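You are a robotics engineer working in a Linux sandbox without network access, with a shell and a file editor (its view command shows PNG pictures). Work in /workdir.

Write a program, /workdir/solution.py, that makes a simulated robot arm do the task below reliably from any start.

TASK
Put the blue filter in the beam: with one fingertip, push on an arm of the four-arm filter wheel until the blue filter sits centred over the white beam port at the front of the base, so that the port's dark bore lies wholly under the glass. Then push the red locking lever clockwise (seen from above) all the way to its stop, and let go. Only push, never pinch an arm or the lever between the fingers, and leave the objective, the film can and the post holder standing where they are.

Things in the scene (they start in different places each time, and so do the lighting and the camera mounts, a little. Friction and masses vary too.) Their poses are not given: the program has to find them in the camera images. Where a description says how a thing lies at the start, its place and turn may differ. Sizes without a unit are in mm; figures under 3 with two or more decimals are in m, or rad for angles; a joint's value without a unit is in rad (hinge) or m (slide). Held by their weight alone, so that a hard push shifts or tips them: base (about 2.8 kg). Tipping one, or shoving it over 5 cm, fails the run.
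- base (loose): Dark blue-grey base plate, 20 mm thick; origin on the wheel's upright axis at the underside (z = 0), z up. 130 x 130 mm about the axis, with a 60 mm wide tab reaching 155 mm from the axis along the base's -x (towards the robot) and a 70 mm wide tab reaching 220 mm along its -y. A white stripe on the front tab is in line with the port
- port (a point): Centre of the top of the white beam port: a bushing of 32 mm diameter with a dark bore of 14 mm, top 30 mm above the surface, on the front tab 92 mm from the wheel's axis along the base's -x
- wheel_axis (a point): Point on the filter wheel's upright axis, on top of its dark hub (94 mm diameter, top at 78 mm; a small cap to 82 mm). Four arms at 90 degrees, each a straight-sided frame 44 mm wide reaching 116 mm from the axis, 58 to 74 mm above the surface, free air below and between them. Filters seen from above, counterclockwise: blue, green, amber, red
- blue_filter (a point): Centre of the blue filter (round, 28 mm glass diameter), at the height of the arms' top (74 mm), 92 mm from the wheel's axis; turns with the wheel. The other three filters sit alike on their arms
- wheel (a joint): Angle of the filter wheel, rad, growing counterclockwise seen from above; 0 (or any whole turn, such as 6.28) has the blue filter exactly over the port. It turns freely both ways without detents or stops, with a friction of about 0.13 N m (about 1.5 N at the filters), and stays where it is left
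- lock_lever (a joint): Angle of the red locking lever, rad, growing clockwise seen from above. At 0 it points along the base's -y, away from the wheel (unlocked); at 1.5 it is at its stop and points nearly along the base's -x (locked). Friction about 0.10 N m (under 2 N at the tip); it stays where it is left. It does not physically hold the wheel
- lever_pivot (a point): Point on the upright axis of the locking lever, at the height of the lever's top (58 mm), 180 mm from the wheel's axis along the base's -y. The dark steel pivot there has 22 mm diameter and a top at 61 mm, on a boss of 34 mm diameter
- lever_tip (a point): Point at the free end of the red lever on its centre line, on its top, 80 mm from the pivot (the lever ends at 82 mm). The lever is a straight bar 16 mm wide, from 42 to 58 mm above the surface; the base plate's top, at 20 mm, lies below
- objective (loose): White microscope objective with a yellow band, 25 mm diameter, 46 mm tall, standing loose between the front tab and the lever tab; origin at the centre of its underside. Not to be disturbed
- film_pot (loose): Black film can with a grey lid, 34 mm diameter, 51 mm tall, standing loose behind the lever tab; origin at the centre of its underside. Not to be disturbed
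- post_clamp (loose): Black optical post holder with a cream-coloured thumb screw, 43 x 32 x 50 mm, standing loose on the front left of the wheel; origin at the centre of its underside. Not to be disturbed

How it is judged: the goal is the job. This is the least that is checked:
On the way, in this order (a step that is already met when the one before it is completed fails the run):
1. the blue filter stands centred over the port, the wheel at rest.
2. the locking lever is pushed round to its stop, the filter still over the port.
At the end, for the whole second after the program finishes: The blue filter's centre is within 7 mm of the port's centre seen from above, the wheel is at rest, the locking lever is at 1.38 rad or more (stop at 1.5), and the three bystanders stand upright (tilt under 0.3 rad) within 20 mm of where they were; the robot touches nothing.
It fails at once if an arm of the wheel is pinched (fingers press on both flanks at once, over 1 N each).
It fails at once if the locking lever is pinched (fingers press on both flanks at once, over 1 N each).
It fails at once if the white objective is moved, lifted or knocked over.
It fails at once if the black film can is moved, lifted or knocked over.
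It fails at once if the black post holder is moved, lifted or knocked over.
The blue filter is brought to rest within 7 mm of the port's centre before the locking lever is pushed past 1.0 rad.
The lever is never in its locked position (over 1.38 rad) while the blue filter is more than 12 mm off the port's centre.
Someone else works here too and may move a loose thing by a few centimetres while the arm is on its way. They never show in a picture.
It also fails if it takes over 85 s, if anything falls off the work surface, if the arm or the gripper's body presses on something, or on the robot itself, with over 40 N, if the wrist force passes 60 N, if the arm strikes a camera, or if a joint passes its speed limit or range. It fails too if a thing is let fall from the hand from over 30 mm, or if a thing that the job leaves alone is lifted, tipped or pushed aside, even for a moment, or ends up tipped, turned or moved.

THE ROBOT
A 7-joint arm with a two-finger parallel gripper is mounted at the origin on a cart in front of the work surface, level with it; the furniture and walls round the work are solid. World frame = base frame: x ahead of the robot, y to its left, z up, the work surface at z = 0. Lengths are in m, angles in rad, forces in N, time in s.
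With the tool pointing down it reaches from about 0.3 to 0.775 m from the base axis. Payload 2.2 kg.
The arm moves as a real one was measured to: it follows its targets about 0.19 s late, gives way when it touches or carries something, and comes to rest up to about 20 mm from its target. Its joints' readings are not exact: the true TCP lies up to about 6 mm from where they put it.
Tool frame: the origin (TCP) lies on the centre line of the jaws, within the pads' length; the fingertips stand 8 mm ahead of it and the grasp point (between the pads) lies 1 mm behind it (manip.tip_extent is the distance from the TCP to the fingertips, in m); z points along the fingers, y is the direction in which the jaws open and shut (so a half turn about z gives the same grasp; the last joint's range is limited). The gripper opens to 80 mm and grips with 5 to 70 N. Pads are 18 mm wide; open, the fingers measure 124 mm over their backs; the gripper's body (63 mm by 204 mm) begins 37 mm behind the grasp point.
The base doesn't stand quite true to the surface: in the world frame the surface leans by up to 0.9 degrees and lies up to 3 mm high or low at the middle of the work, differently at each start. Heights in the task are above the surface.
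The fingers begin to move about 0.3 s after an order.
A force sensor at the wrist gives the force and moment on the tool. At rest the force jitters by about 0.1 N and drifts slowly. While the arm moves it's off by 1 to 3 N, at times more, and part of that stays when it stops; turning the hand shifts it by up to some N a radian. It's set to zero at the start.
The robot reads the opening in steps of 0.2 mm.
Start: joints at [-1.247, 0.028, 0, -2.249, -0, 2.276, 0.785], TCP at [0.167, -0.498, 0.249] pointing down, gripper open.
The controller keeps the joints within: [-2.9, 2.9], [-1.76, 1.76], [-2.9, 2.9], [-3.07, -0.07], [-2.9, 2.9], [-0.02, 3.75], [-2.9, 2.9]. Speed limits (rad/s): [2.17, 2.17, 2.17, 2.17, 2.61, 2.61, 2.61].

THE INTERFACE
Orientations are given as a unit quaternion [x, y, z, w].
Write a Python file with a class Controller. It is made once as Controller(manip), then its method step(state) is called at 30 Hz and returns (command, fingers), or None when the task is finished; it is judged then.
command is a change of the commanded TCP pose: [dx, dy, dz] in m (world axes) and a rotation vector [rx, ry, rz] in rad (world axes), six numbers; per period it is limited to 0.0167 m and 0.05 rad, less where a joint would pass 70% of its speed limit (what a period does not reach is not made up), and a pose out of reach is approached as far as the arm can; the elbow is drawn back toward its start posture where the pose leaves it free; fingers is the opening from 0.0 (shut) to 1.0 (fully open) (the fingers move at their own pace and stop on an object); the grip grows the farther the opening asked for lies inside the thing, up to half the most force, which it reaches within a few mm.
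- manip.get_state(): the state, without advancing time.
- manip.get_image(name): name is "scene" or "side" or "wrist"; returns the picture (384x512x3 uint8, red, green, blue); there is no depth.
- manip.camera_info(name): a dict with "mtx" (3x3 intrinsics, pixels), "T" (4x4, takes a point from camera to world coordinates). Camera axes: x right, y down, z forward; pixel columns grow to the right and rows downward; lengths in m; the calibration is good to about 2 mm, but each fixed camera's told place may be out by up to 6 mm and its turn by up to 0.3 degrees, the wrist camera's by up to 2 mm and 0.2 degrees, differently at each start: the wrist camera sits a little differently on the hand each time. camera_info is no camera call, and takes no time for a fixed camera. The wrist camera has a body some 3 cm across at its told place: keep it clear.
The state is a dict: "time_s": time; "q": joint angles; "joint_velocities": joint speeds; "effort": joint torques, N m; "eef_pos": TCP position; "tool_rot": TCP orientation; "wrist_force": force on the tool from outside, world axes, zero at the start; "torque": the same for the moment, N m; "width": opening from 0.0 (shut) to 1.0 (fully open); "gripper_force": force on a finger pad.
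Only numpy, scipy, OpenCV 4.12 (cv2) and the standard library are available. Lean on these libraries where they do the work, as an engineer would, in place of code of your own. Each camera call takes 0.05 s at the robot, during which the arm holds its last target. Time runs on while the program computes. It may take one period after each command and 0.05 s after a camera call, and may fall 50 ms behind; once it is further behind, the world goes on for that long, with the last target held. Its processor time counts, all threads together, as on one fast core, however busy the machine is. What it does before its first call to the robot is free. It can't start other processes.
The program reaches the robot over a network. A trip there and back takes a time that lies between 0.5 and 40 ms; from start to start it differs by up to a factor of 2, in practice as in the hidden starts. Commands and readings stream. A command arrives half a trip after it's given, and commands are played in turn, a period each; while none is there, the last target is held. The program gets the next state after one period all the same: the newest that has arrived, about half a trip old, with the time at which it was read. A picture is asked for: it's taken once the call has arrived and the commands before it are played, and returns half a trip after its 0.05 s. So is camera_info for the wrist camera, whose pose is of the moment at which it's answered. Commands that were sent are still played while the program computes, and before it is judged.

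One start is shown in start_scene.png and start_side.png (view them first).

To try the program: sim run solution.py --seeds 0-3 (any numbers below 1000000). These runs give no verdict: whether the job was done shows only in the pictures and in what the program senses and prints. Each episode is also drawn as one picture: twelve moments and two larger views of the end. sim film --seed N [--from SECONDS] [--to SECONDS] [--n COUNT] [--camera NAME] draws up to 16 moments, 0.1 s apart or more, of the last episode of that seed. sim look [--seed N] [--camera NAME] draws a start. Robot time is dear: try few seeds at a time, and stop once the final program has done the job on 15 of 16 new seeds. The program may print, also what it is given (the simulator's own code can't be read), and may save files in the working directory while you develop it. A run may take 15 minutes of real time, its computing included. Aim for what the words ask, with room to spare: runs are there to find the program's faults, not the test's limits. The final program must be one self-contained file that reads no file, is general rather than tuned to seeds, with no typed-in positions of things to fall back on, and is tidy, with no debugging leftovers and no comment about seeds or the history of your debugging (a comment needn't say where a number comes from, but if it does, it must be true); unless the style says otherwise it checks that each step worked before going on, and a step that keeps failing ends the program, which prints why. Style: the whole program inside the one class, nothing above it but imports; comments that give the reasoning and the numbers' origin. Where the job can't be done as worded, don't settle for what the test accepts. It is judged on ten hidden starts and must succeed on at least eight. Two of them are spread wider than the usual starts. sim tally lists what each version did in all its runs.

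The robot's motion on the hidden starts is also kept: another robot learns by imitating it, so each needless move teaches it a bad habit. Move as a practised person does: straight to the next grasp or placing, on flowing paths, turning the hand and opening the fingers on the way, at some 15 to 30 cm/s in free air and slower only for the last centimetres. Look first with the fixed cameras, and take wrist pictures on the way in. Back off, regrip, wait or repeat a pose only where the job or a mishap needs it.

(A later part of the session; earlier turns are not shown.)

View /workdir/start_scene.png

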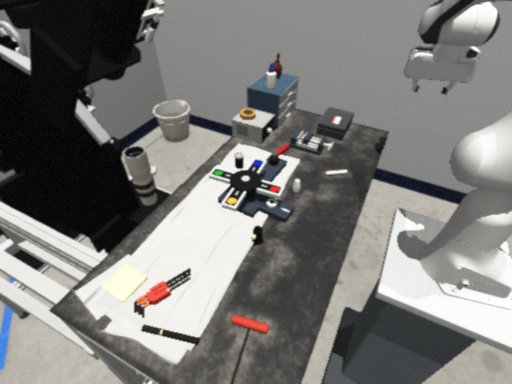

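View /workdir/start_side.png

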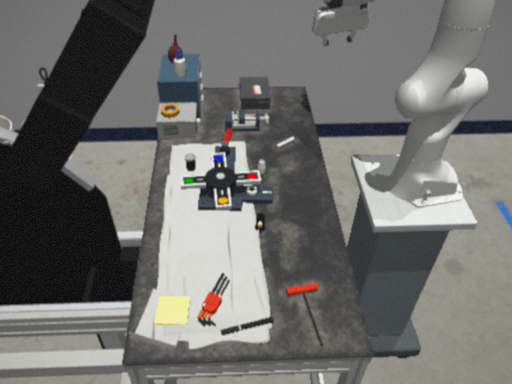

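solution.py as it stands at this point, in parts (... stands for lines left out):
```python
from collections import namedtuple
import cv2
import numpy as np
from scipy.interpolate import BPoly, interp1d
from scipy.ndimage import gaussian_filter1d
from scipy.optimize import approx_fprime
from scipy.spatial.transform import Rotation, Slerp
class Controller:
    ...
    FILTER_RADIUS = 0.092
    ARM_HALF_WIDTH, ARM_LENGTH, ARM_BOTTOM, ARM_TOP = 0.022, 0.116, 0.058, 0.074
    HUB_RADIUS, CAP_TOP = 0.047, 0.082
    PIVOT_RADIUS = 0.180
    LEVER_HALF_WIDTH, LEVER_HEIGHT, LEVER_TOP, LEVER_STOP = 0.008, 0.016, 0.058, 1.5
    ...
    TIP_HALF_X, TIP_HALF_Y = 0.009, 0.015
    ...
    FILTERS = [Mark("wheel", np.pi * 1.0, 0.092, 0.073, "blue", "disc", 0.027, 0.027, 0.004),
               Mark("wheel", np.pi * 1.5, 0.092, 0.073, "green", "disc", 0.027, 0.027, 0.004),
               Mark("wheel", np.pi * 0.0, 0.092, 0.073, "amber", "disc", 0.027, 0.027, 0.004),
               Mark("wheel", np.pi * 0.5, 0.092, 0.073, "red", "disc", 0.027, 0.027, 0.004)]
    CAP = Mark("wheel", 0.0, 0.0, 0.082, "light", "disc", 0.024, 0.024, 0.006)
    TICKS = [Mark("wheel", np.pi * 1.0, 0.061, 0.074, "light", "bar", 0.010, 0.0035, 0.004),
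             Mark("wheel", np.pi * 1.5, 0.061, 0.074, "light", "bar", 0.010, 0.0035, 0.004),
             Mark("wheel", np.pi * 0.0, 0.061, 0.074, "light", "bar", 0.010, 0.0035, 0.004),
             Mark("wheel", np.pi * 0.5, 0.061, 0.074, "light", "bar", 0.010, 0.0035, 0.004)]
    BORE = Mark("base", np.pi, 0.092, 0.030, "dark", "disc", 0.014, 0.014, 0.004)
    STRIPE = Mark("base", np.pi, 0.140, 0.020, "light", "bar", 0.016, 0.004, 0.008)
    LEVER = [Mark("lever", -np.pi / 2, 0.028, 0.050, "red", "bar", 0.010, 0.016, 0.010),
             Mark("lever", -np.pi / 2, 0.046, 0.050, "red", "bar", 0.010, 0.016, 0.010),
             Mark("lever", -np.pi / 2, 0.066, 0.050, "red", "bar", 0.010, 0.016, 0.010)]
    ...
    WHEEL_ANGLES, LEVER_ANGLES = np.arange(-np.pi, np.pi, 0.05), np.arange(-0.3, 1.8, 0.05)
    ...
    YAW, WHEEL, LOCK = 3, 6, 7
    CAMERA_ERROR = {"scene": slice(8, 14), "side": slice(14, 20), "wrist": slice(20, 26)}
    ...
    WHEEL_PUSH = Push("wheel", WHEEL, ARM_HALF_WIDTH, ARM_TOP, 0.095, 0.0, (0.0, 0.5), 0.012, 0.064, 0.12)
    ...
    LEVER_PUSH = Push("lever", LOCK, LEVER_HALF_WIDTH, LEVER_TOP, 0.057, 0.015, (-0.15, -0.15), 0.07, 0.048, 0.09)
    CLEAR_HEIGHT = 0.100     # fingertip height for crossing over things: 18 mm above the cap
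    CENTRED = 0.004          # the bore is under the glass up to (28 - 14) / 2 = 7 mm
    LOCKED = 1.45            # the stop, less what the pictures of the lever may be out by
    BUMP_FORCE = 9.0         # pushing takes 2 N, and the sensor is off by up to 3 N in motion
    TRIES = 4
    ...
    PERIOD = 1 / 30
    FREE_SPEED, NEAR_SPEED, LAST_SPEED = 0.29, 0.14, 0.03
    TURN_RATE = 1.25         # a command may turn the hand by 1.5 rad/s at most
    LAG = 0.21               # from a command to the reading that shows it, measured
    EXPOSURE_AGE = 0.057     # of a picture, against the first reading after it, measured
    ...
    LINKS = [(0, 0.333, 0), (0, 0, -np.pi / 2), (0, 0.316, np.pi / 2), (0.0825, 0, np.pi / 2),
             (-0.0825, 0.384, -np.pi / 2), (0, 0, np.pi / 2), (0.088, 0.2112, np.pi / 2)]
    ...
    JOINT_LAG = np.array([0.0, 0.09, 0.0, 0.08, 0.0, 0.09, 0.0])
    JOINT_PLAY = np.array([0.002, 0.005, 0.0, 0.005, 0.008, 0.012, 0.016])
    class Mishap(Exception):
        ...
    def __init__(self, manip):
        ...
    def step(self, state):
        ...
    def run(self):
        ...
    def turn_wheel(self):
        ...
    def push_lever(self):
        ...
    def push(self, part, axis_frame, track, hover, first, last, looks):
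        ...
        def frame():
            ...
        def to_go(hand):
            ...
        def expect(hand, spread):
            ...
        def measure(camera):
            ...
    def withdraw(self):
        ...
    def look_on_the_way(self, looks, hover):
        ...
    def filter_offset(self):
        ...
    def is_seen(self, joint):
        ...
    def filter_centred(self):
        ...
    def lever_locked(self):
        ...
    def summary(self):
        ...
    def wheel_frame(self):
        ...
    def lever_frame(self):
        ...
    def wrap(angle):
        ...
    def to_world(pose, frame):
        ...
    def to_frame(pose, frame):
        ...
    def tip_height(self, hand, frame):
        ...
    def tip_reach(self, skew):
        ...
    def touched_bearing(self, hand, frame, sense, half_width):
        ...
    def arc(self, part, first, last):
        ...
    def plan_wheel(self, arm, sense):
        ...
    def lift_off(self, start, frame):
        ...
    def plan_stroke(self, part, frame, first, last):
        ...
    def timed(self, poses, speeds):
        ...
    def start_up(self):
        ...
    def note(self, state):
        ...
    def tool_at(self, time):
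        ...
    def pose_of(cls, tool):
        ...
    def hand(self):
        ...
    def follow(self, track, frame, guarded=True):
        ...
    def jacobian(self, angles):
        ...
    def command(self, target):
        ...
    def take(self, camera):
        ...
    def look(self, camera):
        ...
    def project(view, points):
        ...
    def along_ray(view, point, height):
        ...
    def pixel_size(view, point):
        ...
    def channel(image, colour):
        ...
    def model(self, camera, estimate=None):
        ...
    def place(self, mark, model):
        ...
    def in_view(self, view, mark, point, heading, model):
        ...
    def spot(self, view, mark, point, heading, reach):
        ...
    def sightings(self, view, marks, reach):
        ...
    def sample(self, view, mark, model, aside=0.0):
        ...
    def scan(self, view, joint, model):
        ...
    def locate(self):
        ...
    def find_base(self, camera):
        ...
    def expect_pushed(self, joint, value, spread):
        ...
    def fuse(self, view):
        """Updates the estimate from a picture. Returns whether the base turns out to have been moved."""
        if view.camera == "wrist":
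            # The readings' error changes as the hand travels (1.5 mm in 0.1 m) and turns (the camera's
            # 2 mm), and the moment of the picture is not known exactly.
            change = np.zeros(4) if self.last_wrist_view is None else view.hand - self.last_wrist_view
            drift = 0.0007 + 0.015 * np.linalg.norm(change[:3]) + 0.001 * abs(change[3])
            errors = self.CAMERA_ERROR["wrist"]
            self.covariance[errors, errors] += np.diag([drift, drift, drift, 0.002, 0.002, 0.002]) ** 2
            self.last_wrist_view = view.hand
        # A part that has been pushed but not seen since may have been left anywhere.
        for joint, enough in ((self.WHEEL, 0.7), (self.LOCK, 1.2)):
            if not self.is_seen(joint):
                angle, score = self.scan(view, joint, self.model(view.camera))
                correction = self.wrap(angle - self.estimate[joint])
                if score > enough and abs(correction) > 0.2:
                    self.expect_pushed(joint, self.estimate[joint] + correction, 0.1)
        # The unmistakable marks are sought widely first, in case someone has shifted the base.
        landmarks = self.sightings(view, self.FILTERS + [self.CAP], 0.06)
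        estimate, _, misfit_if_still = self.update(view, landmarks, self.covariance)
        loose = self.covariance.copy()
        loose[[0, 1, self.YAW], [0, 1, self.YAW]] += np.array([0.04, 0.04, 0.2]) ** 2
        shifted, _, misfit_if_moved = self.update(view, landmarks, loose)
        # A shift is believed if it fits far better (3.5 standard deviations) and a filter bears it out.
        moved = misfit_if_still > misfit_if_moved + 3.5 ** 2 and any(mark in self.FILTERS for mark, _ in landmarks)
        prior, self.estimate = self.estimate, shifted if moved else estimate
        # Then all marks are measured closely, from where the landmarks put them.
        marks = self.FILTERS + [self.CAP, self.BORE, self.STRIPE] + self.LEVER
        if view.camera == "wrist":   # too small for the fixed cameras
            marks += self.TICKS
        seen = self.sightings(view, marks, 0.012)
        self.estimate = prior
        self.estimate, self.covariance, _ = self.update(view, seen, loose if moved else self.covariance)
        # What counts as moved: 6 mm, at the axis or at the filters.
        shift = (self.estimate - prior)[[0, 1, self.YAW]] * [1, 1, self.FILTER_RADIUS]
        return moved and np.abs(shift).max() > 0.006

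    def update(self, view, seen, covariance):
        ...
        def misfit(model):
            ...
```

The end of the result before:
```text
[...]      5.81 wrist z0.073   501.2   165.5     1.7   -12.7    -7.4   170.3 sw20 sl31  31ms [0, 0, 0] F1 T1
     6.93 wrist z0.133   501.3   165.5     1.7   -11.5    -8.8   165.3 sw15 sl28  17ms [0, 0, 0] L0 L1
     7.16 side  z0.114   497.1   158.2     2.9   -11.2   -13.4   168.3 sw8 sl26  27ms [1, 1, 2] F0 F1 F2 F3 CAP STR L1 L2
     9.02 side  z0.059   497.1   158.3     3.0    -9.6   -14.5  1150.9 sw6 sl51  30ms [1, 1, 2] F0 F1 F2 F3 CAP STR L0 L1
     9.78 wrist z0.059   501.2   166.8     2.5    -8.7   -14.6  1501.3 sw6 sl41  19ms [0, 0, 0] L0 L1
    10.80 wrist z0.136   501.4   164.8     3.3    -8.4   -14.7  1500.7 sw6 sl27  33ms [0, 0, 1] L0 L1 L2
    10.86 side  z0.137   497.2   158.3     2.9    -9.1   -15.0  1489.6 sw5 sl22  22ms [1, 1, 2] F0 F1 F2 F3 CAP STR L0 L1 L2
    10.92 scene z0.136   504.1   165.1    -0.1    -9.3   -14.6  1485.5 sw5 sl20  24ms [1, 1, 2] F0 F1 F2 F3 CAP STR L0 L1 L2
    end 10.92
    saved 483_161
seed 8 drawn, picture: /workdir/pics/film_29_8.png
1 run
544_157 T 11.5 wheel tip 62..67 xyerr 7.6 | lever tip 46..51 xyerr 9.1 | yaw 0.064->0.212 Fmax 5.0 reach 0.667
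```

```bash
cd /workdir; sed -i 's/(3.5 standard deviations)/(3 standard deviations)/; s/misfit_if_moved + 3.5 \*\* 2/misfit_if_moved + 3 ** 2/' solution.py; sed -n 1,400p solution.py
```

```bash
cd /workdir; sed -n '400,$p' solution.py; awk 'length>120{print FNR": "length}' solution.py
```

```text
from collections import namedtuple

import cv2
import numpy as np
from scipy.interpolate import BPoly, interp1d
from scipy.ndimage import gaussian_filter1d
from scipy.optimize import approx_fprime
from scipy.spatial.transform import Rotation, Slerp


class Controller:
    """Turns the blue filter over the port, then pushes the locking lever to its stop.

    The gripper is shut on the way and pushes with the back of one fingertip, so it cannot pinch.
    Marks on the wheel, the base and the lever are found by template matching in all three cameras
    and fused in one Kalman filter. Each stroke (travel, landing, arc) is one smooth track, laid out
    about the axis being turned, so that it follows the estimate while it is played.

    Units are m, rad, N and s. Points in the plane are complex numbers. A hand pose is
    (x, y, z, yaw) of the TCP with the fingers pointing down, yaw being the heading of the tool's
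    x axis, the side on which the wrist camera sits.
    """

    # ---- Geometry, from the task's description ----
    FILTER_RADIUS = 0.092
    ARM_HALF_WIDTH, ARM_LENGTH, ARM_BOTTOM, ARM_TOP = 0.022, 0.116, 0.058, 0.074
    HUB_RADIUS, CAP_TOP = 0.047, 0.082
    PIVOT_RADIUS = 0.180
    LEVER_HALF_WIDTH, LEVER_HEIGHT, LEVER_TOP, LEVER_STOP = 0.008, 0.016, 0.058, 1.5
    # The shut fingertips form a block 18 mm (the pads' width) by 30 mm (measured in wrist pictures).
    TIP_HALF_X, TIP_HALF_Y = 0.009, 0.015

    # ---- Marks: what the cameras look for ----
    # A mark lies `radius` from the axis of its part, along `bearing` from the base's x when wheel and
    # lever are at 0. Sizes that the task does not give (cap, ticks, stripe) were measured in wrist
    # pictures. A "bar" is a piece of a longer line and so tells only its place across the line.
    # `rim` is how much of the plain surround belongs to the template.
    Mark = namedtuple("Mark", "part bearing radius height colour shape length width rim")
    FILTERS = [Mark("wheel", np.pi * 1.0, 0.092, 0.073, "blue", "disc", 0.027, 0.027, 0.004),
               Mark("wheel", np.pi * 1.5, 0.092, 0.073, "green", "disc", 0.027, 0.027, 0.004),
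               Mark("wheel", np.pi * 0.0, 0.092, 0.073, "amber", "disc", 0.027, 0.027, 0.004),
               Mark("wheel", np.pi * 0.5, 0.092, 0.073, "red", "disc", 0.027, 0.027, 0.004)]
    CAP = Mark("wheel", 0.0, 0.0, 0.082, "light", "disc", 0.024, 0.024, 0.006)
    TICKS = [Mark("wheel", np.pi * 1.0, 0.061, 0.074, "light", "bar", 0.010, 0.0035, 0.004),
             Mark("wheel", np.pi * 1.5, 0.061, 0.074, "light", "bar", 0.010, 0.0035, 0.004),
             Mark("wheel", np.pi * 0.0, 0.061, 0.074, "light", "bar", 0.010, 0.0035, 0.004),
             Mark("wheel", np.pi * 0.5, 0.061, 0.074, "light", "bar", 0.010, 0.0035, 0.004)]
    BORE = Mark("base", np.pi, 0.092, 0.030, "dark", "disc", 0.014, 0.014, 0.004)
    STRIPE = Mark("base", np.pi, 0.140, 0.020, "light", "bar", 0.016, 0.004, 0.008)
    LEVER = [Mark("lever", -np.pi / 2, 0.028, 0.050, "red", "bar", 0.010, 0.016, 0.010),
             Mark("lever", -np.pi / 2, 0.046, 0.050, "red", "bar", 0.010, 0.016, 0.010),
             Mark("lever", -np.pi / 2, 0.066, 0.050, "red", "bar", 0.010, 0.016, 0.010)]

    # The angles that are tried when a joint has to be searched for.
    WHEEL_ANGLES, LEVER_ANGLES = np.arange(-np.pi, np.pi, 0.05), np.arange(-0.3, 1.8, 0.05)

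    # ---- Estimate ----
    # The base's pose (x, y, z, yaw, two slopes), the two joints, then each camera's own error in that
    # pose. The wrist camera's error includes the joint readings', so the hand aims at its view.
    YAW, WHEEL, LOCK = 3, 6, 7
    CAMERA_ERROR = {"scene": slice(8, 14), "side": slice(14, 20), "wrist": slice(20, 26)}
    View = namedtuple("View", "camera image mtx T hand")

    # ---- Pushing ----
    # How a part is pushed. The TCP ends `radius` along the bar, having come inwards by `spiral` per
    # radian. `skews` is how far the hand's turn lags the bar's at the start and at the end, `beyond`
    # the angle by which the stroke aims past its goal, and `height` is the fingertip's.
    Push = namedtuple("Push", "name joint half_width top radius spiral skews beyond height speed")
    # The fingertip overlaps the arm by 10 mm and passes 13 mm over the tallest bystander. Ending
    # askew saves turning the hand and puts the pushed arm's filter in the wrist camera's view.
    # The arm gives way and so stops 1 to 2 mm short, as measured; aiming 1 mm past evens that out.
    WHEEL_PUSH = Push("wheel", WHEEL, ARM_HALF_WIDTH, ARM_TOP, 0.095, 0.0, (0.0, 0.5), 0.012, 0.064, 0.12)
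    # The lever is far from the base's middle, and a careless push turns the base instead. So the
    # finger's outer corner leads and meets the lever near its end, where the least force will do, and
    # it slides inwards, which points the friction towards the base's middle. The overlap is again
    # 10 mm, which keeps the gripper's body 11 mm above the wheel's cap. Aiming 4 mm past the stop
    # covers the estimate's error.
    LEVER_PUSH = Push("lever", LOCK, LEVER_HALF_WIDTH, LEVER_TOP, 0.057, 0.015, (-0.15, -0.15), 0.07, 0.048, 0.09)
    CLEAR_HEIGHT = 0.100     # fingertip height for crossing over things: 18 mm above the cap
    CENTRED = 0.004          # the bore is under the glass up to (28 - 14) / 2 = 7 mm
    LOCKED = 1.45            # the stop, less what the pictures of the lever may be out by
    BUMP_FORCE = 9.0         # pushing takes 2 N, and the sensor is off by up to 3 N in motion
    TRIES = 4

    # ---- Motion ----
    PERIOD = 1 / 30
    FREE_SPEED, NEAR_SPEED, LAST_SPEED = 0.29, 0.14, 0.03
    TURN_RATE = 1.25         # a command may turn the hand by 1.5 rad/s at most
    LAG = 0.21               # from a command to the reading that shows it, measured
    EXPOSURE_AGE = 0.057     # of a picture, against the first reading after it, measured
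    # The arm's links (a, d, alpha: the Franka Panda's modified DH table) and the TCP's distance from
    # the wrist; they reproduce the TCP readings from the joint readings.
    LINKS = [(0, 0.333, 0), (0, 0, -np.pi / 2), (0, 0.316, np.pi / 2), (0.0825, 0, np.pi / 2),
             (-0.0825, 0.384, -np.pi / 2), (0, 0, np.pi / 2), (0.088, 0.2112, np.pi / 2)]
    # Each joint's lag beyond LAG (s) and its friction's dead band (rad), from fits to recorded motion.
    # Left alone they make the fingertip sink by 1 cm on a stroke towards the robot.
    JOINT_LAG = np.array([0.0, 0.09, 0.0, 0.08, 0.0, 0.09, 0.0])
    JOINT_PLAY = np.array([0.002, 0.005, 0.0, 0.005, 0.008, 0.012, 0.016])

    class Mishap(Exception):
        """A stroke cannot go on as planned."""

    def __init__(self, manip):
        self.manip = manip
        self.state = None
        self.readings = []        # (time, TCP position, TCP quaternion)
        self.targets = []         # (time, hand pose asked for)
        self.trim = np.zeros(4)   # added to the targets against the arm's standing error
        self.velocity = np.zeros(4)
        self.play = np.zeros(7)   # which way each joint last went, -1 to 1
        self.way_out = 0j         # direction that takes the fingertip off what it is pushing, if anything
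        self.last_wrist_view = None
        self.job = self.run()

    def step(self, state):
        self.note(state)
        command = next(self.job, None)
        return None if command is None else (command, 0.0)

    # ------------------------------------------------------------------ the job

    def run(self):
        """Does whichever step the estimate says is next, until both are seen to be done."""
        self.start_up()
        if not self.locate():
            print("Giving up: the filter wheel is not to be seen in the fixed cameras.")
            return
        tries = {"wheel": 0, "lever": 0}
        while True:
            if not self.filter_centred():
                part, stroke = "wheel", self.turn_wheel
            elif not self.lever_locked():
                part, stroke = "lever", self.push_lever
            else:
                print(f"Done: {self.summary()}.")
                return
            tries[part] += 1
            if tries[part] > self.TRIES:
                yield from self.withdraw()
                print(f"Giving up: {self.TRIES} tries did not set the {part}; {self.summary()}.")
                return
            try:
                yield from stroke()
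            except self.Mishap as mishap:
                print(f"Stroke on the {part} broken off: {mishap}.")
                yield from self.withdraw()
                if not (self.is_seen(self.WHEEL) and self.is_seen(self.LOCK)):
                    self.locate()

    def turn_wheel(self):
        """Lands behind one arm and pushes it round until the blue filter is over the port."""
        plans = [self.plan_wheel(arm, sense) for arm in range(4) for sense in (1, -1)]
        _, track, hover, first, last = min(plans, key=lambda plan: plan[0])
        yield from self.push(self.WHEEL_PUSH, self.wheel_frame, track, hover, first, last,
                             looks=[(0.25, "side"), (0.10, "wrist"), (0.04, "wrist")])

    def push_lever(self):
        """Lands behind the lever, pushes it clockwise to its stop and lets go."""
        first, last = -np.pi / 2 - self.estimate[self.LOCK], -np.pi / 2 - self.LEVER_STOP
        track, hover = self.plan_stroke(self.LEVER_PUSH, self.lever_frame(), first, last)
        yield from self.push(self.LEVER_PUSH, self.lever_frame, track, hover, first, last,
                             looks=[(0.09, "wrist"), (0.04, "side")])
        yield from self.withdraw()

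    def push(self, part, axis_frame, track, hover, first, last, looks):
        """Plays a stroke that turns a bar from bearing `first` to `last`, watching how it goes."""
        is_lever = part is self.LEVER_PUSH
        sense, sweep = np.sign(last - first), abs(last - first)
        joint_sense = -sense if is_lever else sense
        goal = self.estimate[part.joint] + joint_sense * sweep
        slip = 0.0   # how far the bar is seen ahead of where the fingertip should have it

        def frame():
            return axis_frame() - [0, 0, 0, sense * slip]

        def to_go(hand):
            """Angle from the bar that this hand pose touches to the stroke's end."""
            bearing = self.touched_bearing(hand, frame(), sense, part.half_width)
            return sweep / 2 + sense * self.wrap((first + last) / 2 - bearing)

        def expect(hand, spread):
            left = np.clip(to_go(hand), 0 if is_lever else -np.inf, sweep)
            self.expect_pushed(part.joint, goal - joint_sense * left, spread)

        def measure(camera):
            """Looks with the fingertip on the bar, corrects the stroke's end, returns the angle left."""
            nonlocal slip
            view = self.take(camera)
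            expect(view.hand, 0.08)
            self.fuse(view)
            left = joint_sense * (goal - self.estimate[part.joint])
            error = to_go(view.hand) - left
            if abs(error) > 0.2:
                raise self.Mishap(f"the {part.name} does not follow the fingertip")
            if camera == "wrist":   # the only camera that sees the bar against the hand
                slip += min(error, 0) if is_lever else error   # the lever cannot go too far
            return left

        # One picture is taken 0.35 rad from the end, in time for the slow last centimetre to take up
        # a correction: of the wheel's angle, or of the base's turn under the push on the lever.
        measure_at = min(0.35, sweep - 0.1)
        self.way_out = 0j
        try:
            for command in self.follow(track, frame):
                yield command
                self.look_on_the_way(looks, self.to_world(hover, frame()))
                if is_lever and not self.filter_centred():
                    raise self.Mishap("the filter is not centred, so the lever must wait")
                hand = self.hand()
                if not looks and self.tip_height(hand, frame()) < part.top:
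                    self.way_out = -sense * 1j * np.exp(1j * (frame()[3] + last - sense * to_go(hand)))
                    if 0.1 < to_go(hand) < measure_at:
                        measure_at = 0.0
                        measure("side" if is_lever else "wrist")
            if not self.way_out:
                raise self.Mishap("the fingertip did not get down to its place")
            # The arm is given a moment to arrive. If a picture then shows the bar more than 0.025 rad
            # (2 mm) short, the fingertip pushes on; the joints' friction needs longer for that.
            for patience in (0.13, 0.8, 0.8):
                for command in self.follow(np.repeat(track[-1:], round(patience / self.PERIOD), axis=0), frame):
                    yield command
                    if to_go(self.hand()) < (-0.03 if is_lever else 0.008):
                        break
                if measure("wrist") < 0.025:
                    break
            if not is_lever and not self.is_seen(part.joint):
                raise self.Mishap("the wheel's arm is not seen at the fingertip")
        except self.Mishap:
            if self.way_out:   # the bar may stand anywhere along the stroke
                expect(self.hand(), 0.3)
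            else:              # or have been nudged on landing
                self.expect_pushed(part.joint, self.estimate[part.joint], 0.06)
            raise

    def withdraw(self):
        """Takes the fingertip off and up, checking the scene as it rises."""
        frame = self.wheel_frame()
        start = self.to_frame(self.target, frame)
        rise = self.lift_off(start, frame)
        rise.append(rise[-1] + [0, 0, 0.02, 0])
        speeds = np.full(len(rise), self.NEAR_SPEED)
        track = self.timed(np.array(rise), speeds)
        yield from self.follow(track, lambda: frame, guarded=False)
        self.way_out = 0j
        for camera in ("wrist", "side", "scene"):
            self.look(camera)

    def look_on_the_way(self, looks, hover):
        """Takes the next of `looks`, (distance from the hover pose, camera), once it is due."""
        hand = self.hand()
        if looks and np.linalg.norm(hand[:3] - hover[:3]) < looks[0][0]:
            base_moved = self.look(looks.pop(0)[1])
            if base_moved and not looks:   # too late for the track to bend to the new place
                raise self.Mishap("the base was moved")

    def filter_offset(self):
        return abs(self.wrap(self.estimate[self.WHEEL])) * self.FILTER_RADIUS

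    def is_seen(self, joint):
        """Whether a joint's value rests on pictures, not just on where it should have been pushed."""
        return self.covariance[joint, joint] < 0.05 ** 2

    def filter_centred(self):
        return self.is_seen(self.WHEEL) and self.filter_offset() < self.CENTRED

    def lever_locked(self):
        return self.is_seen(self.LOCK) and self.estimate[self.LOCK] > self.LOCKED

    def summary(self):
        return (f"blue filter {self.filter_offset() * 1000:.1f} mm from the port's centre, "
                f"lever at {self.estimate[self.LOCK]:.2f} rad")

    # ------------------------------------------------------------------ planning
    # A frame is (x, y, z, yaw): a point of the surface under an axis, and the base's heading.

    def wheel_frame(self):
        return self.model("wrist")[:4]

    def lever_frame(self):
        model = self.model("wrist")
        foot, _ = self.place(self.LEVER[0]._replace(radius=0.0, height=0.0), model)
        return np.r_[foot, model[self.YAW]]

    @staticmethod
    def wrap(angle):
        return (angle + np.pi) % (2 * np.pi) - np.pi

    @staticmethod
    def to_world(pose, frame):
        xy = (pose[..., 0] + 1j * pose[..., 1]) * np.exp(1j * frame[3])
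        return np.stack([xy.real, xy.imag, pose[..., 2], pose[..., 3]], axis=-1) + frame

    @staticmethod
    def to_frame(pose, frame):
        x, y, z, yaw = pose - frame
        xy = complex(x, y) * np.exp(-1j * frame[3])
        return np.array([xy.real, xy.imag, z, yaw])

    def tip_height(self, hand, frame):
        return hand[2] - self.manip.tip_extent - frame[2]

    def tip_reach(self, skew):
        """Distance from the TCP to a flank that the fingertip's leading corner touches."""
        return self.TIP_HALF_Y * np.abs(np.cos(skew)) + self.TIP_HALF_X * np.abs(np.sin(skew))

    def touched_bearing(self, hand, frame, sense, half_width):
        """Bearing, in the frame, of a radial bar whose rear flank touches the fingertip."""
        x, y, _, yaw = self.to_frame(hand, frame)
        bearing = own = np.arctan2(y, x)
        for _ in range(3):   # the skew depends a little on the answer
            offset = half_width + self.tip_reach(yaw - bearing)
            bearing = own + sense * np.arcsin(min(offset / np.hypot(x, y), 1.0))
        return bearing

    def arc(self, part, first, last):
        """Hover pose, landing pose and push that turn a radial bar from one bearing to another.

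        The wrist camera faces the axis. The fingertip lands well behind the bar, as the arm strays
        by some mm at speed. A short stroke keeps close to its final skew.
        """
        sense, sweep = np.sign(last - first), abs(last - first) + part.beyond
        last = first + sense * sweep
        behind = np.array([0.034, 0.022]) / (part.radius + part.spiral * sweep)
        left = np.r_[sweep + behind, np.linspace(sweep, 0, 40)]
        bearing, radius = last - sense * left, part.radius + part.spiral * left
        skew = np.interp(np.minimum(left, sweep), [0, max(sweep, 0.5)], part.skews[::-1])
        yaw = last - sense * np.minimum(left, sweep) + np.pi - sense * skew
        xy = np.exp(1j * bearing) * (radius - 1j * sense * (part.half_width + self.tip_reach(skew)))
        z = np.r_[part.height + 0.036, np.full(41, part.height)] + self.manip.tip_extent
        return np.column_stack([xy.real, xy.imag, z, yaw])

    def plan_wheel(self, arm, sense):
        """(cost, track, hover pose, the arm's first and last bearing) for one arm and way round."""
        frame = self.wheel_frame()
        first = np.pi + self.estimate[self.WHEEL] + arm * np.pi / 2
        last = first + sense * (-sense * self.estimate[self.WHEEL] % (2 * np.pi))
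        track, hover = self.plan_stroke(self.WHEEL_PUSH, frame, first, last)
        # The cost is the time, including the way on to the lever's landing place. Leaving the
        # comfortable reach, or the last joint's range (2.9 rad about 0.785 off the hand's bearing
        # from the robot), counts heavily against a plan.
        onward = max(np.hypot(track[-1, 0] - 0.05, track[-1, 1] + 0.24) / self.FREE_SPEED,
                     abs(track[-1, 3] - 1.2) / self.TURN_RATE)
        x, y, _, yaw = self.to_world(track[len(track) // 3:], frame).T
        reach, last_joint = np.hypot(x, y), np.arctan2(y, x) + 0.785 - yaw
        strain = (100 * max(reach.max() - 0.73, 0.31 - reach.min(), 0)
                  + 20 * max(np.abs(last_joint).max() - 2.6, 0))
        return len(track) * self.PERIOD + onward + strain, track, hover, first, last

    def lift_off(self, start, frame):
        """Waypoints from the present target back from the flank and up to the clear height."""
        clear = self.CLEAR_HEIGHT + self.manip.tip_extent
        if start[2] > clear:
            return [start]
        back = 0.015 * self.way_out * np.exp(-1j * frame[3])
        return [start, start + [back.real, back.imag, 0.004, 0],
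                np.array([start[0] + back.real, start[1] + back.imag, max(clear, start[2] + 0.01), start[3]])]

    def plan_stroke(self, part, frame, first, last):
        """Timed track from the present target to the end of a push, and the push's hover pose."""
        arc = self.arc(part, first, last)
        # Of the yaws a whole turn apart, take the one in the middle of the last joint's range.
        x, y, _, yaw = self.to_world(arc[len(arc) // 2], frame)
        arc = arc - [0, 0, 0, 2 * np.pi * np.round((yaw - np.arctan2(y, x) - 0.785) / (2 * np.pi))]
        rise = self.lift_off(self.to_frame(self.target, frame), frame)
        start, hover = rise[-1], arc[0]
        # A cubic Bezier curve comes down on the hover pose from above: as a low arch after a
        # lift-off, or else from the height the hand is at, which gives the wrist camera an overview.
        span = np.linalg.norm(hover[:2] - start[:2])
        top = max(start[2], self.CLEAR_HEIGHT + self.manip.tip_extent + 0.15 * span)
        ahead = 0.0 if len(rise) > 1 else 0.5
        controls = np.array([start[:3], [*(start + ahead * (hover - start))[:2], top], [*hover[:2], top], hover[:3]])
        curve = BPoly(controls[:, None], [0, 1])(np.linspace(0, 1, 60))
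        done = np.r_[0, np.cumsum(np.linalg.norm(np.diff(curve, axis=0), axis=1))]
        yaw = np.interp(done, [0, 0.92 * done[-1] + 1e-9], [start[3], hover[3]])
        flight = np.column_stack([curve, yaw])
        flight_speed = np.interp(done[-1] - done, [0.0, 0.10], [self.NEAR_SPEED, self.FREE_SPEED])
        left = np.r_[np.cumsum(np.linalg.norm(np.diff(arc[:0:-1, :2], axis=0), axis=1))[::-1], 0]
        push_speed = np.interp(left, [0.003, 0.03], [self.LAST_SPEED, part.speed])
        poses = np.vstack([rise, flight, arc[1:]])
        speeds = np.r_[np.full(len(rise), self.NEAR_SPEED), flight_speed, push_speed]
        return self.timed(poses, speeds), hover

    def timed(self, poses, speeds):
        """One pose per period along the waypoints; a 0.1 s Gaussian rounds starts, stops and corners."""
        steps = np.diff(poses, axis=0)
        durations = np.maximum(np.linalg.norm(steps[:, :3], axis=1) / speeds[1:],
                               np.abs(steps[:, 3]) / self.TURN_RATE)
        times = np.r_[0, np.cumsum(durations + 1e-6)]
        ticks = np.arange(-0.1, times[-1] + 0.2 + self.PERIOD, self.PERIOD)
        track = interp1d(times, poses, axis=0)(np.clip(ticks, 0, times[-1]))
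        return gaussian_filter1d(track, 0.1 / self.PERIOD, axis=0, mode="nearest", truncate=2.0)

    # ------------------------------------------------------------------ moving

    def start_up(self):
        """Takes the start pose as the first target and works out where the wrist camera sits."""
        info = self.manip.camera_info("wrist")
        tool = self.tool_at(self.state["time_s"])
        self.wrist_mtx, self.wrist_mount = info["mtx"], np.linalg.inv(tool) @ info["T"]
        self.target = self.pose_of(tool)
```

```text
        self.target = self.pose_of(tool)
        self.sent_position, self.sent_turn = tool[:3, 3], Rotation.from_matrix(tool[:3, :3])
        self.targets.append((self.state["time_s"] - 1.0, self.target))
        # The outline of the shut fingers in the wrist picture: the tip block, and 22 mm a finger at the root.
        tip = self.manip.tip_extent
        layers = [(self.TIP_HALF_Y, tip), (0.026, tip - 0.027)]
        corners = np.array([[sx * 0.005, sy * y, z] for y, z in layers for sx in (1, -1) for sy in (1, -1)])
        view = self.View("wrist", None, self.wrist_mtx, self.wrist_mount, None)
        self.finger_outline = cv2.convexHull(self.project(view, corners).astype(np.float32))

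    def note(self, state):
        self.state = state
        if not self.readings or state["time_s"] > self.readings[-1][0]:
            self.readings = self.readings[-15:] + [(state["time_s"], state["eef_pos"], state["tool_rot"])]

    def tool_at(self, time):
        """The tool's 4x4 pose at a recent moment, between the readings."""
        times, positions, turns = zip(*self.readings)
        tool = np.eye(4)
        if time >= times[-1] or len(times) == 1:
            tool[:3, :3], tool[:3, 3] = Rotation.from_quat(turns[-1]).as_matrix(), positions[-1]
        else:
            time = max(time, times[0])
            tool[:3, :3] = Slerp(times, Rotation.from_quat(turns))(time).as_matrix()
            tool[:3, 3] = interp1d(times, positions, axis=0)(time)
        return tool

    @classmethod
    def pose_of(cls, tool):
        # The yaw is unwrapped about 0.785, the middle of its range with the arm straight ahead.
        return np.r_[tool[:3, 3], cls.wrap(np.arctan2(tool[1, 0], tool[0, 0]) - 0.785) + 0.785]

    def hand(self):
        return self.pose_of(self.tool_at(self.state["time_s"]))

    def follow(self, track, frame, guarded=True):
        """Commands that play a track given in frame(), which may shift meanwhile."""
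        # Two first-order stages (0.1 s each) ease the track over to a new estimate.
        eased = frame()
        eased[:3] += (self.target - self.to_world(track[0], eased))[:3]
        stage = eased.copy()
        for pose in track:
            if guarded and np.linalg.norm(self.state["wrist_force"]) > self.BUMP_FORCE:
                raise self.Mishap("the hand met unexpected resistance")
            stage += 0.3 * (frame() - stage)
            eased += 0.3 * (stage - eased)
            yield self.command(self.to_world(pose, eased))

    def jacobian(self, angles):
        """The TCP's linear and angular velocity per joint velocity."""
        origin, turn, origins, axes = np.zeros(3), np.eye(3), [], []
        for (a, d, alpha), angle in zip(self.LINKS, angles):
            origin = origin + a * turn[:, 0]
            turn = turn @ Rotation.from_euler("XZ", [alpha, angle]).as_matrix()
            origin = origin + d * turn[:, 2]
            origins.append(origin)
            axes.append(turn[:, 2])
        return np.hstack([np.cross(axes, origin - np.array(origins)), axes]).T

    def command(self, target):
        """The step that makes the arm pass through a target LAG later."""
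        now = self.state["time_s"]
        self.velocity += 0.6 * ((target - self.target) / self.PERIOD - self.velocity)
        self.target = target
        self.targets = self.targets[-30:] + [(now, target)]
        # Each joint is led by as much as it would fall behind ...
        jacobian = self.jacobian(self.state["q"])
        rates = np.linalg.pinv(jacobian, rcond=0.02) @ np.insert(self.velocity, 3, [0, 0])
        self.play = np.clip(self.play + rates * self.PERIOD / 0.004, -1, 1)   # turns over within 8 mrad
        lead = jacobian @ (self.JOINT_LAG * rates + self.JOINT_PLAY * self.play)
        # ... and the error that remains is integrated away, at a rate well damped against the lag.
        times, poses = zip(*self.targets)
        error = np.array([np.interp(now - self.LAG, times, axis) for axis in np.transpose(poses)]) - self.hand()
        error[3] = self.wrap(error[3])
        self.trim = np.clip(self.trim + 1.8 * self.PERIOD * error, -0.025, 0.025)
        x, y, z, yaw = target + self.trim
        turn = Rotation.from_rotvec(lead[3:]) * Rotation.from_euler("xz", [np.pi, yaw])
        move = np.array([x, y, z]) + lead[:3] - self.sent_position
        twist = (turn * self.sent_turn.inv()).as_rotvec()
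        move *= 0.016 / max(np.linalg.norm(move), 0.016)   # just inside a period's limits
        twist *= 0.049 / max(np.linalg.norm(twist), 0.049)
        self.sent_position = self.sent_position + move
        self.sent_turn = Rotation.from_rotvec(twist) * self.sent_turn
        return np.r_[move, twist]

    # ------------------------------------------------------------------ seeing

    def take(self, camera):
        image = self.manip.get_image(camera)
        self.note(self.manip.get_state())
        tool = self.tool_at(self.state["time_s"] - self.EXPOSURE_AGE)
        if camera == "wrist":
            return self.View(camera, image, self.wrist_mtx, tool @ self.wrist_mount, self.pose_of(tool))
        info = self.manip.camera_info(camera)
        return self.View(camera, image, info["mtx"], info["T"], self.pose_of(tool))

    def look(self, camera):
        return self.fuse(self.take(camera))

    @staticmethod
    def project(view, points):
        pixels = (points - view.T[:3, 3]) @ view.T[:3, :3] @ view.mtx.T
        return pixels[..., :2] / pixels[..., 2:]

    @staticmethod
    def along_ray(view, point, height):
        """Where the line of sight through a point crosses a height, as a point in the plane."""
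        eye = view.T[:3, 3]
        x, y, _ = eye + (point - eye) * (height - eye[2]) / (point[2] - eye[2])
        return complex(x, y)

    @staticmethod
    def pixel_size(view, point):
        return np.linalg.norm(point - view.T[:3, 3]) / view.mtx[0, 0]

    @staticmethod
    def channel(image, colour):
        """How much each pixel has of a colour, 0 to 1; it saturates early so that shadows leave no edge."""
        r, g, b = cv2.split(image.astype(np.float32))
        if colour in ("light", "dark"):
            light = np.minimum(np.minimum(r, g), b) / 170
            return np.minimum(light, 1) if colour == "light" else np.maximum(1 - light, 0)
        if colour == "blue":
            excess = b - np.maximum(r, g)
        elif colour == "green":
            excess = g - np.maximum(r, b)
        elif colour == "amber":
            excess = np.minimum(r, 1.4 * g) - 1.3 * b
        else:
            excess = r - 1.6 * np.maximum(g, b)
        return np.clip(2.5 * excess / (np.maximum(np.maximum(r, g), b) + 60), 0, 1)

    def model(self, camera, estimate=None):
        """The base's pose and the two joints as one camera should see them."""
        estimate = self.estimate if estimate is None else estimate
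        return estimate[:8] + np.r_[estimate[self.CAMERA_ERROR[camera]], 0, 0]

    def place(self, mark, model):
        """A mark's centre and its heading, a unit complex number; the model's entries may be arrays."""
        x, y, z, yaw, slope_x, slope_y, wheel, lever = model
        heading = np.exp(1j * (yaw + mark.bearing + {"wheel": wheel, "lever": -lever, "base": 0}[mark.part]))
        offset = mark.radius * heading
        if mark.part == "lever":
            offset = offset - 1j * self.PIVOT_RADIUS * np.exp(1j * yaw)
        height = z + mark.height + slope_x * offset.real + slope_y * offset.imag
        return np.array([x + offset.real, y + offset.imag, height]).T, heading

    def in_view(self, view, mark, point, heading, model):
        """Whether all of a mark is in the picture, clear of the fingers and not under the wheel."""
        if mark.shape == "disc":
            outline = (mark.length / 2 + 0.001) * np.exp(2j * np.pi * np.arange(8) / 8)
        else:
            outline = np.array([1, 1, -1, -1]) * mark.length / 2 + np.array([1j, -1j, 1j, -1j]) * (mark.width / 2 + 0.003)
        outline = outline * heading
        points = point + np.column_stack([outline.real, outline.imag, np.zeros(len(outline))])
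        pixels = self.project(view, points)
        if (pixels < 0).any() or (pixels > np.array(view.image.shape[1::-1]) - 1).any():
            return False
        if view.camera == "wrist" and any(cv2.pointPolygonTest(self.finger_outline, tuple(p), False) > 0 for p in pixels):
            return False
        if mark.part == "base":
            crossings = np.array([self.along_ray(view, p, model[2] + height)
                                  for p in points for height in (self.ARM_BOTTOM, self.ARM_TOP)])
            crossings = (crossings - complex(*model[:2])) * np.exp(-1j * (model[self.YAW] + model[self.WHEEL]))
            across, along = np.sort(np.abs([crossings.real, crossings.imag]), axis=0)
            under_arm = (across < self.ARM_HALF_WIDTH) & (along < self.ARM_LENGTH)
            return not (under_arm | (np.abs(crossings) < self.HUB_RADIUS)).any()
        return True

    def spot(self, view, mark, point, heading, reach):
        """Looks for a mark within `reach` of a point, in the picture warped to a top view at its height."""
        pixel = self.pixel_size(view, point)
        cell = max(0.0005, pixel / 3, reach / 200, min(reach / 50, 0.001))
        length, width = mark.length, mark.width
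        if mark in self.LEVER:   # seen at a slant, the lever's flank adds to its width
            sight = point - view.T[:3, 3]
            width += self.LEVER_HEIGHT * abs((complex(*sight[:2]) / heading).imag / sight[2])
        is_bar = mark.shape == "bar"
        half = np.round(np.array([length / 2 + (0 if is_bar else mark.rim), width / 2 + mark.rim]) / cell).astype(int)
        u, v = np.meshgrid(*[np.arange(-n, n + 1) * cell for n in half])
        if is_bar:   # a bell-shaped profile centres on the bar whatever its apparent width
            template = np.exp(-0.5 * (v / np.hypot(0.35 * width, pixel)) ** 2)
        else:
            template = np.clip(0.5 + (width / 2 - np.hypot(u, v)) / max(1.5 * pixel, cell), 0, 1)
        template = template.astype(np.float32)

        search = np.array([0 if is_bar else 1, 1]) * int(reach / cell)
        axes = cell * np.array([[heading.real, -heading.imag], [heading.imag, heading.real], [0, 0]])
        corner = point - axes @ (half + search)
        homography = view.mtx @ view.T[:3, :3].T @ np.column_stack([axes, corner - view.T[:3, 3]])
        patch = cv2.warpPerspective(view.image, homography, tuple(int(n) for n in 2 * (half + search) + 1),
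                                    flags=cv2.INTER_LINEAR | cv2.WARP_INVERSE_MAP)
        patch = self.channel(patch, mark.colour)
        response = cv2.matchTemplate(patch, template, cv2.TM_CCOEFF)
        _, peak, _, (column, row) = cv2.minMaxLoc(response)
        # The peak must have contrast and the mark's shape: a half hidden mark or clutter has not both.
        found = patch[row:row + template.shape[0], column:column + template.shape[1]]
        if peak < 0.08 * template.var() * template.size or np.corrcoef(found.ravel(), template.ravel())[0, 1] < 0.8:
            return None
        shift = np.zeros(2)
        for axis, (line, i) in enumerate([(response[row], column), (response[:, column], row)]):
            if search[axis]:
                if i in (0, len(line) - 1):
                    return None
                before, top, after = line[i - 1:i + 2]   # a parabola through the peak
                shift[axis] = i - search[axis] + 0.5 * (after - before) / (2 * top - before - after + 1e-9)
        return point + axes @ shift

    def sightings(self, view, marks, reach):
        """(mark, point where it is seen) for those of the marks found near their expected places."""
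        model, seen = self.model(view.camera), []
        for mark in marks:
            point, heading = self.place(mark, model)
            found = self.spot(view, mark, point, heading, reach)
            if found is not None and self.in_view(view, mark, found, heading, model):
                seen.append((mark, found))
        return seen

    def sample(self, view, mark, model, aside=0.0):
        """A mark's colour where it would be for each of a row of models, or `aside` of there."""
        points, heading = self.place(mark, model)
        points[:, :2] += aside * np.column_stack([-heading.imag, heading.real])
        pixels = self.project(view, points).astype(np.float32)
        return self.channel(cv2.remap(view.image, pixels[None], None, cv2.INTER_LINEAR), mark.colour)[0]

    def scan(self, view, joint, model):
        """(angle, how many of the joint's marks show their colour there) for the best angle."""
        marks, angles = (self.FILTERS, self.WHEEL_ANGLES) if joint == self.WHEEL else (self.LEVER, self.LEVER_ANGLES)
        model = [angles if i == joint else value for i, value in enumerate(model)]
        score = gaussian_filter1d(sum(self.sample(view, mark, model) for mark in marks), 2.0, mode="nearest")
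        return angles[score.argmax()], score.max()

    def locate(self):
        """Starts the estimate afresh from both fixed cameras. Returns whether that worked."""
        for first, second in (("scene", "side"), ("side", "scene")) * 2:
            if self.find_base(first):
                self.look(second)
                return True
        return False

    def find_base(self, camera):
        """Starts the estimate from one fixed picture, knowing only that the base is within reach."""
        view = self.take(camera)
        spokes, points = [], []
        for mark in self.FILTERS:
            # The search covers a square of 0.7 m about the middle of the arm's reach ahead.
            found = self.spot(view, mark, np.array([0.55, 0.0, mark.height]), 1 + 0j, 0.35)
            if found is not None:
                spokes.append(mark.radius * np.exp(1j * mark.bearing))
                points.append(complex(*found[:2]))
        if len(points) < 3:
            return False
        spokes, points = [np.column_stack([np.real(z), np.imag(z)]) for z in (spokes, points)]
        fit, agree = cv2.estimateAffinePartial2D(spokes, points, ransacReprojThreshold=0.01)
        if fit is None or agree.sum() < 3 or abs(np.hypot(*fit[:, 0]) - 1) > 0.1:
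            return False
        (x, y), turn = fit[:, 2], np.arctan2(fit[1, 0], fit[0, 0])

        # The base's yaw is where there is a light stripe between dark borders and the lever is red as
        # well. The front tab faces the robot, so the yaw is within a quarter turn.
        yaws = np.arange(-1.5, 1.5, 0.015)
        stripe = np.zeros(len(yaws))
        for along in (-0.008, 0.0, 0.008):
            piece = self.STRIPE._replace(radius=self.STRIPE.radius + along)
            middle, *borders = [self.sample(view, piece, [x, y, 0, yaws, 0, 0, 0, 0], aside)
                                for aside in (0.0, 0.009, -0.009)]
            stripe += middle - np.maximum(*borders)
        yaw_grid, lever_grid = np.meshgrid(yaws, self.LEVER_ANGLES, indexing="ij")
        model = [x, y, 0, yaw_grid.ravel(), 0, 0, 0, lever_grid.ravel()]
        red = sum(self.sample(view, mark, model) for mark in self.LEVER).reshape(yaw_grid.shape)
        red = gaussian_filter1d(red, 2.0, axis=1, mode="nearest")
        i, j = np.unravel_index((red + stripe[:, None]).argmax(), red.shape)
        if red[i, j] < 1.2:
            return False
        self.estimate = np.r_[x, y, 0, yaws[i], 0, 0, self.wrap(turn - yaws[i]), self.LEVER_ANGLES[j], np.zeros(18)]
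        # Spreads from the task's figures: the surface's height and lean, the cameras' told poses.
        fixed, wrist = [0.005, 0.005, 0.004, 0.004, 0.004, 0.004], [0.004, 0.004, 0.004, 0.006, 0.008, 0.008]
        self.covariance = np.diag(np.r_[0.02, 0.02, 0.003, 0.05, 0.008, 0.008, 0.08, 0.1, fixed, fixed, wrist] ** 2)
        self.fuse(view)
        return True

    def expect_pushed(self, joint, value, spread):
        """Forgets a joint's old value for the one that the fingertip should have given it."""
        self.estimate[joint] = value
        self.covariance[joint, :] = self.covariance[:, joint] = 0
        self.covariance[joint, joint] = spread ** 2
        # The push may also have turned the base a little.
        self.covariance[self.YAW, self.YAW] += 0.008 ** 2

    def fuse(self, view):
        """Updates the estimate from a picture. Returns whether the base turns out to have been moved."""
        if view.camera == "wrist":
            # The readings' error changes as the hand travels (1.5 mm in 0.1 m) and turns (the camera's
            # 2 mm), and the moment of the picture is not known exactly.
            change = np.zeros(4) if self.last_wrist_view is None else view.hand - self.last_wrist_view
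            drift = 0.0007 + 0.015 * np.linalg.norm(change[:3]) + 0.001 * abs(change[3])
            errors = self.CAMERA_ERROR["wrist"]
            self.covariance[errors, errors] += np.diag([drift, drift, drift, 0.002, 0.002, 0.002]) ** 2
            self.last_wrist_view = view.hand
        # A part that has been pushed but not seen since may have been left anywhere.
        for joint, enough in ((self.WHEEL, 0.7), (self.LOCK, 1.2)):
            if not self.is_seen(joint):
                angle, score = self.scan(view, joint, self.model(view.camera))
                correction = self.wrap(angle - self.estimate[joint])
                if score > enough and abs(correction) > 0.2:
                    self.expect_pushed(joint, self.estimate[joint] + correction, 0.1)
        # The unmistakable marks are sought widely first, in case someone has shifted the base.
        landmarks = self.sightings(view, self.FILTERS + [self.CAP], 0.06)
        estimate, _, misfit_if_still = self.update(view, landmarks, self.covariance)
        loose = self.covariance.copy()
        loose[[0, 1, self.YAW], [0, 1, self.YAW]] += np.array([0.04, 0.04, 0.2]) ** 2
        shifted, _, misfit_if_moved = self.update(view, landmarks, loose)
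        # A shift is believed if it fits far better (3 standard deviations) and a filter bears it out.
        moved = misfit_if_still > misfit_if_moved + 3 ** 2 and any(mark in self.FILTERS for mark, _ in landmarks)
        prior, self.estimate = self.estimate, shifted if moved else estimate
        # Then all marks are measured closely, from where the landmarks put them.
        marks = self.FILTERS + [self.CAP, self.BORE, self.STRIPE] + self.LEVER
        if view.camera == "wrist":   # too small for the fixed cameras
            marks += self.TICKS
        seen = self.sightings(view, marks, 0.012)
        self.estimate = prior
        self.estimate, self.covariance, _ = self.update(view, seen, loose if moved else self.covariance)
        # What counts as moved: 6 mm, at the axis or at the filters.
        shift = (self.estimate - prior)[[0, 1, self.YAW]] * [1, 1, self.FILTER_RADIUS]
        return moved and np.abs(shift).max() > 0.006

    def update(self, view, seen, covariance):
        """Iterated Kalman update that drops stray marks: (estimate, covariance, chi-square)."""
        def misfit(model):
            """Along and across each mark, in units of its noise.

            The noise is 0.3 mm and a quarter of a pixel; a whole one for the lever, whose flanks blur it.
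            """
            rows = []
            for mark, found in seen:
                point, heading = self.place(mark, model)
                miss = (self.along_ray(view, found, point[2]) - complex(*point[:2])) / heading
                noise = 0.0003 + self.pixel_size(view, found) * (1.0 if mark.part == "lever" else 0.25)
                rows += [miss.real / noise * (mark.shape == "disc"), miss.imag / noise]
            return np.array(rows)

        seen, limit, dropped = list(seen), 4.5, 0
        while seen:
            estimate = self.estimate
            for _ in range(2):
                model = self.model(view.camera, estimate)
                slope = np.zeros((2 * len(seen), len(estimate)))
                slope[:, :8] = approx_fprime(model, misfit, 1e-6)
                slope[:, self.CAMERA_ERROR[view.camera]] = slope[:, :6]
                innovation = slope @ (estimate - self.estimate) - misfit(model)
                weight = np.linalg.inv(slope @ covariance @ slope.T + np.eye(len(slope)))
                gain = covariance @ slope.T @ weight
                estimate = self.estimate + gain @ innovation
            # Each row's misfit against all else that is known, in standard deviations.
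            surprise = np.abs(weight @ innovation) / np.sqrt(np.diag(weight))
            if surprise.max() < limit:
                updated = covariance - gain @ slope @ covariance
                return estimate, (updated + updated.T) / 2, innovation @ weight @ innovation + dropped * limit ** 2
            del seen[surprise.argmax() // 2]
            dropped += 1
        return self.estimate, covariance, dropped * limit ** 2
552: 122
558: 122
```

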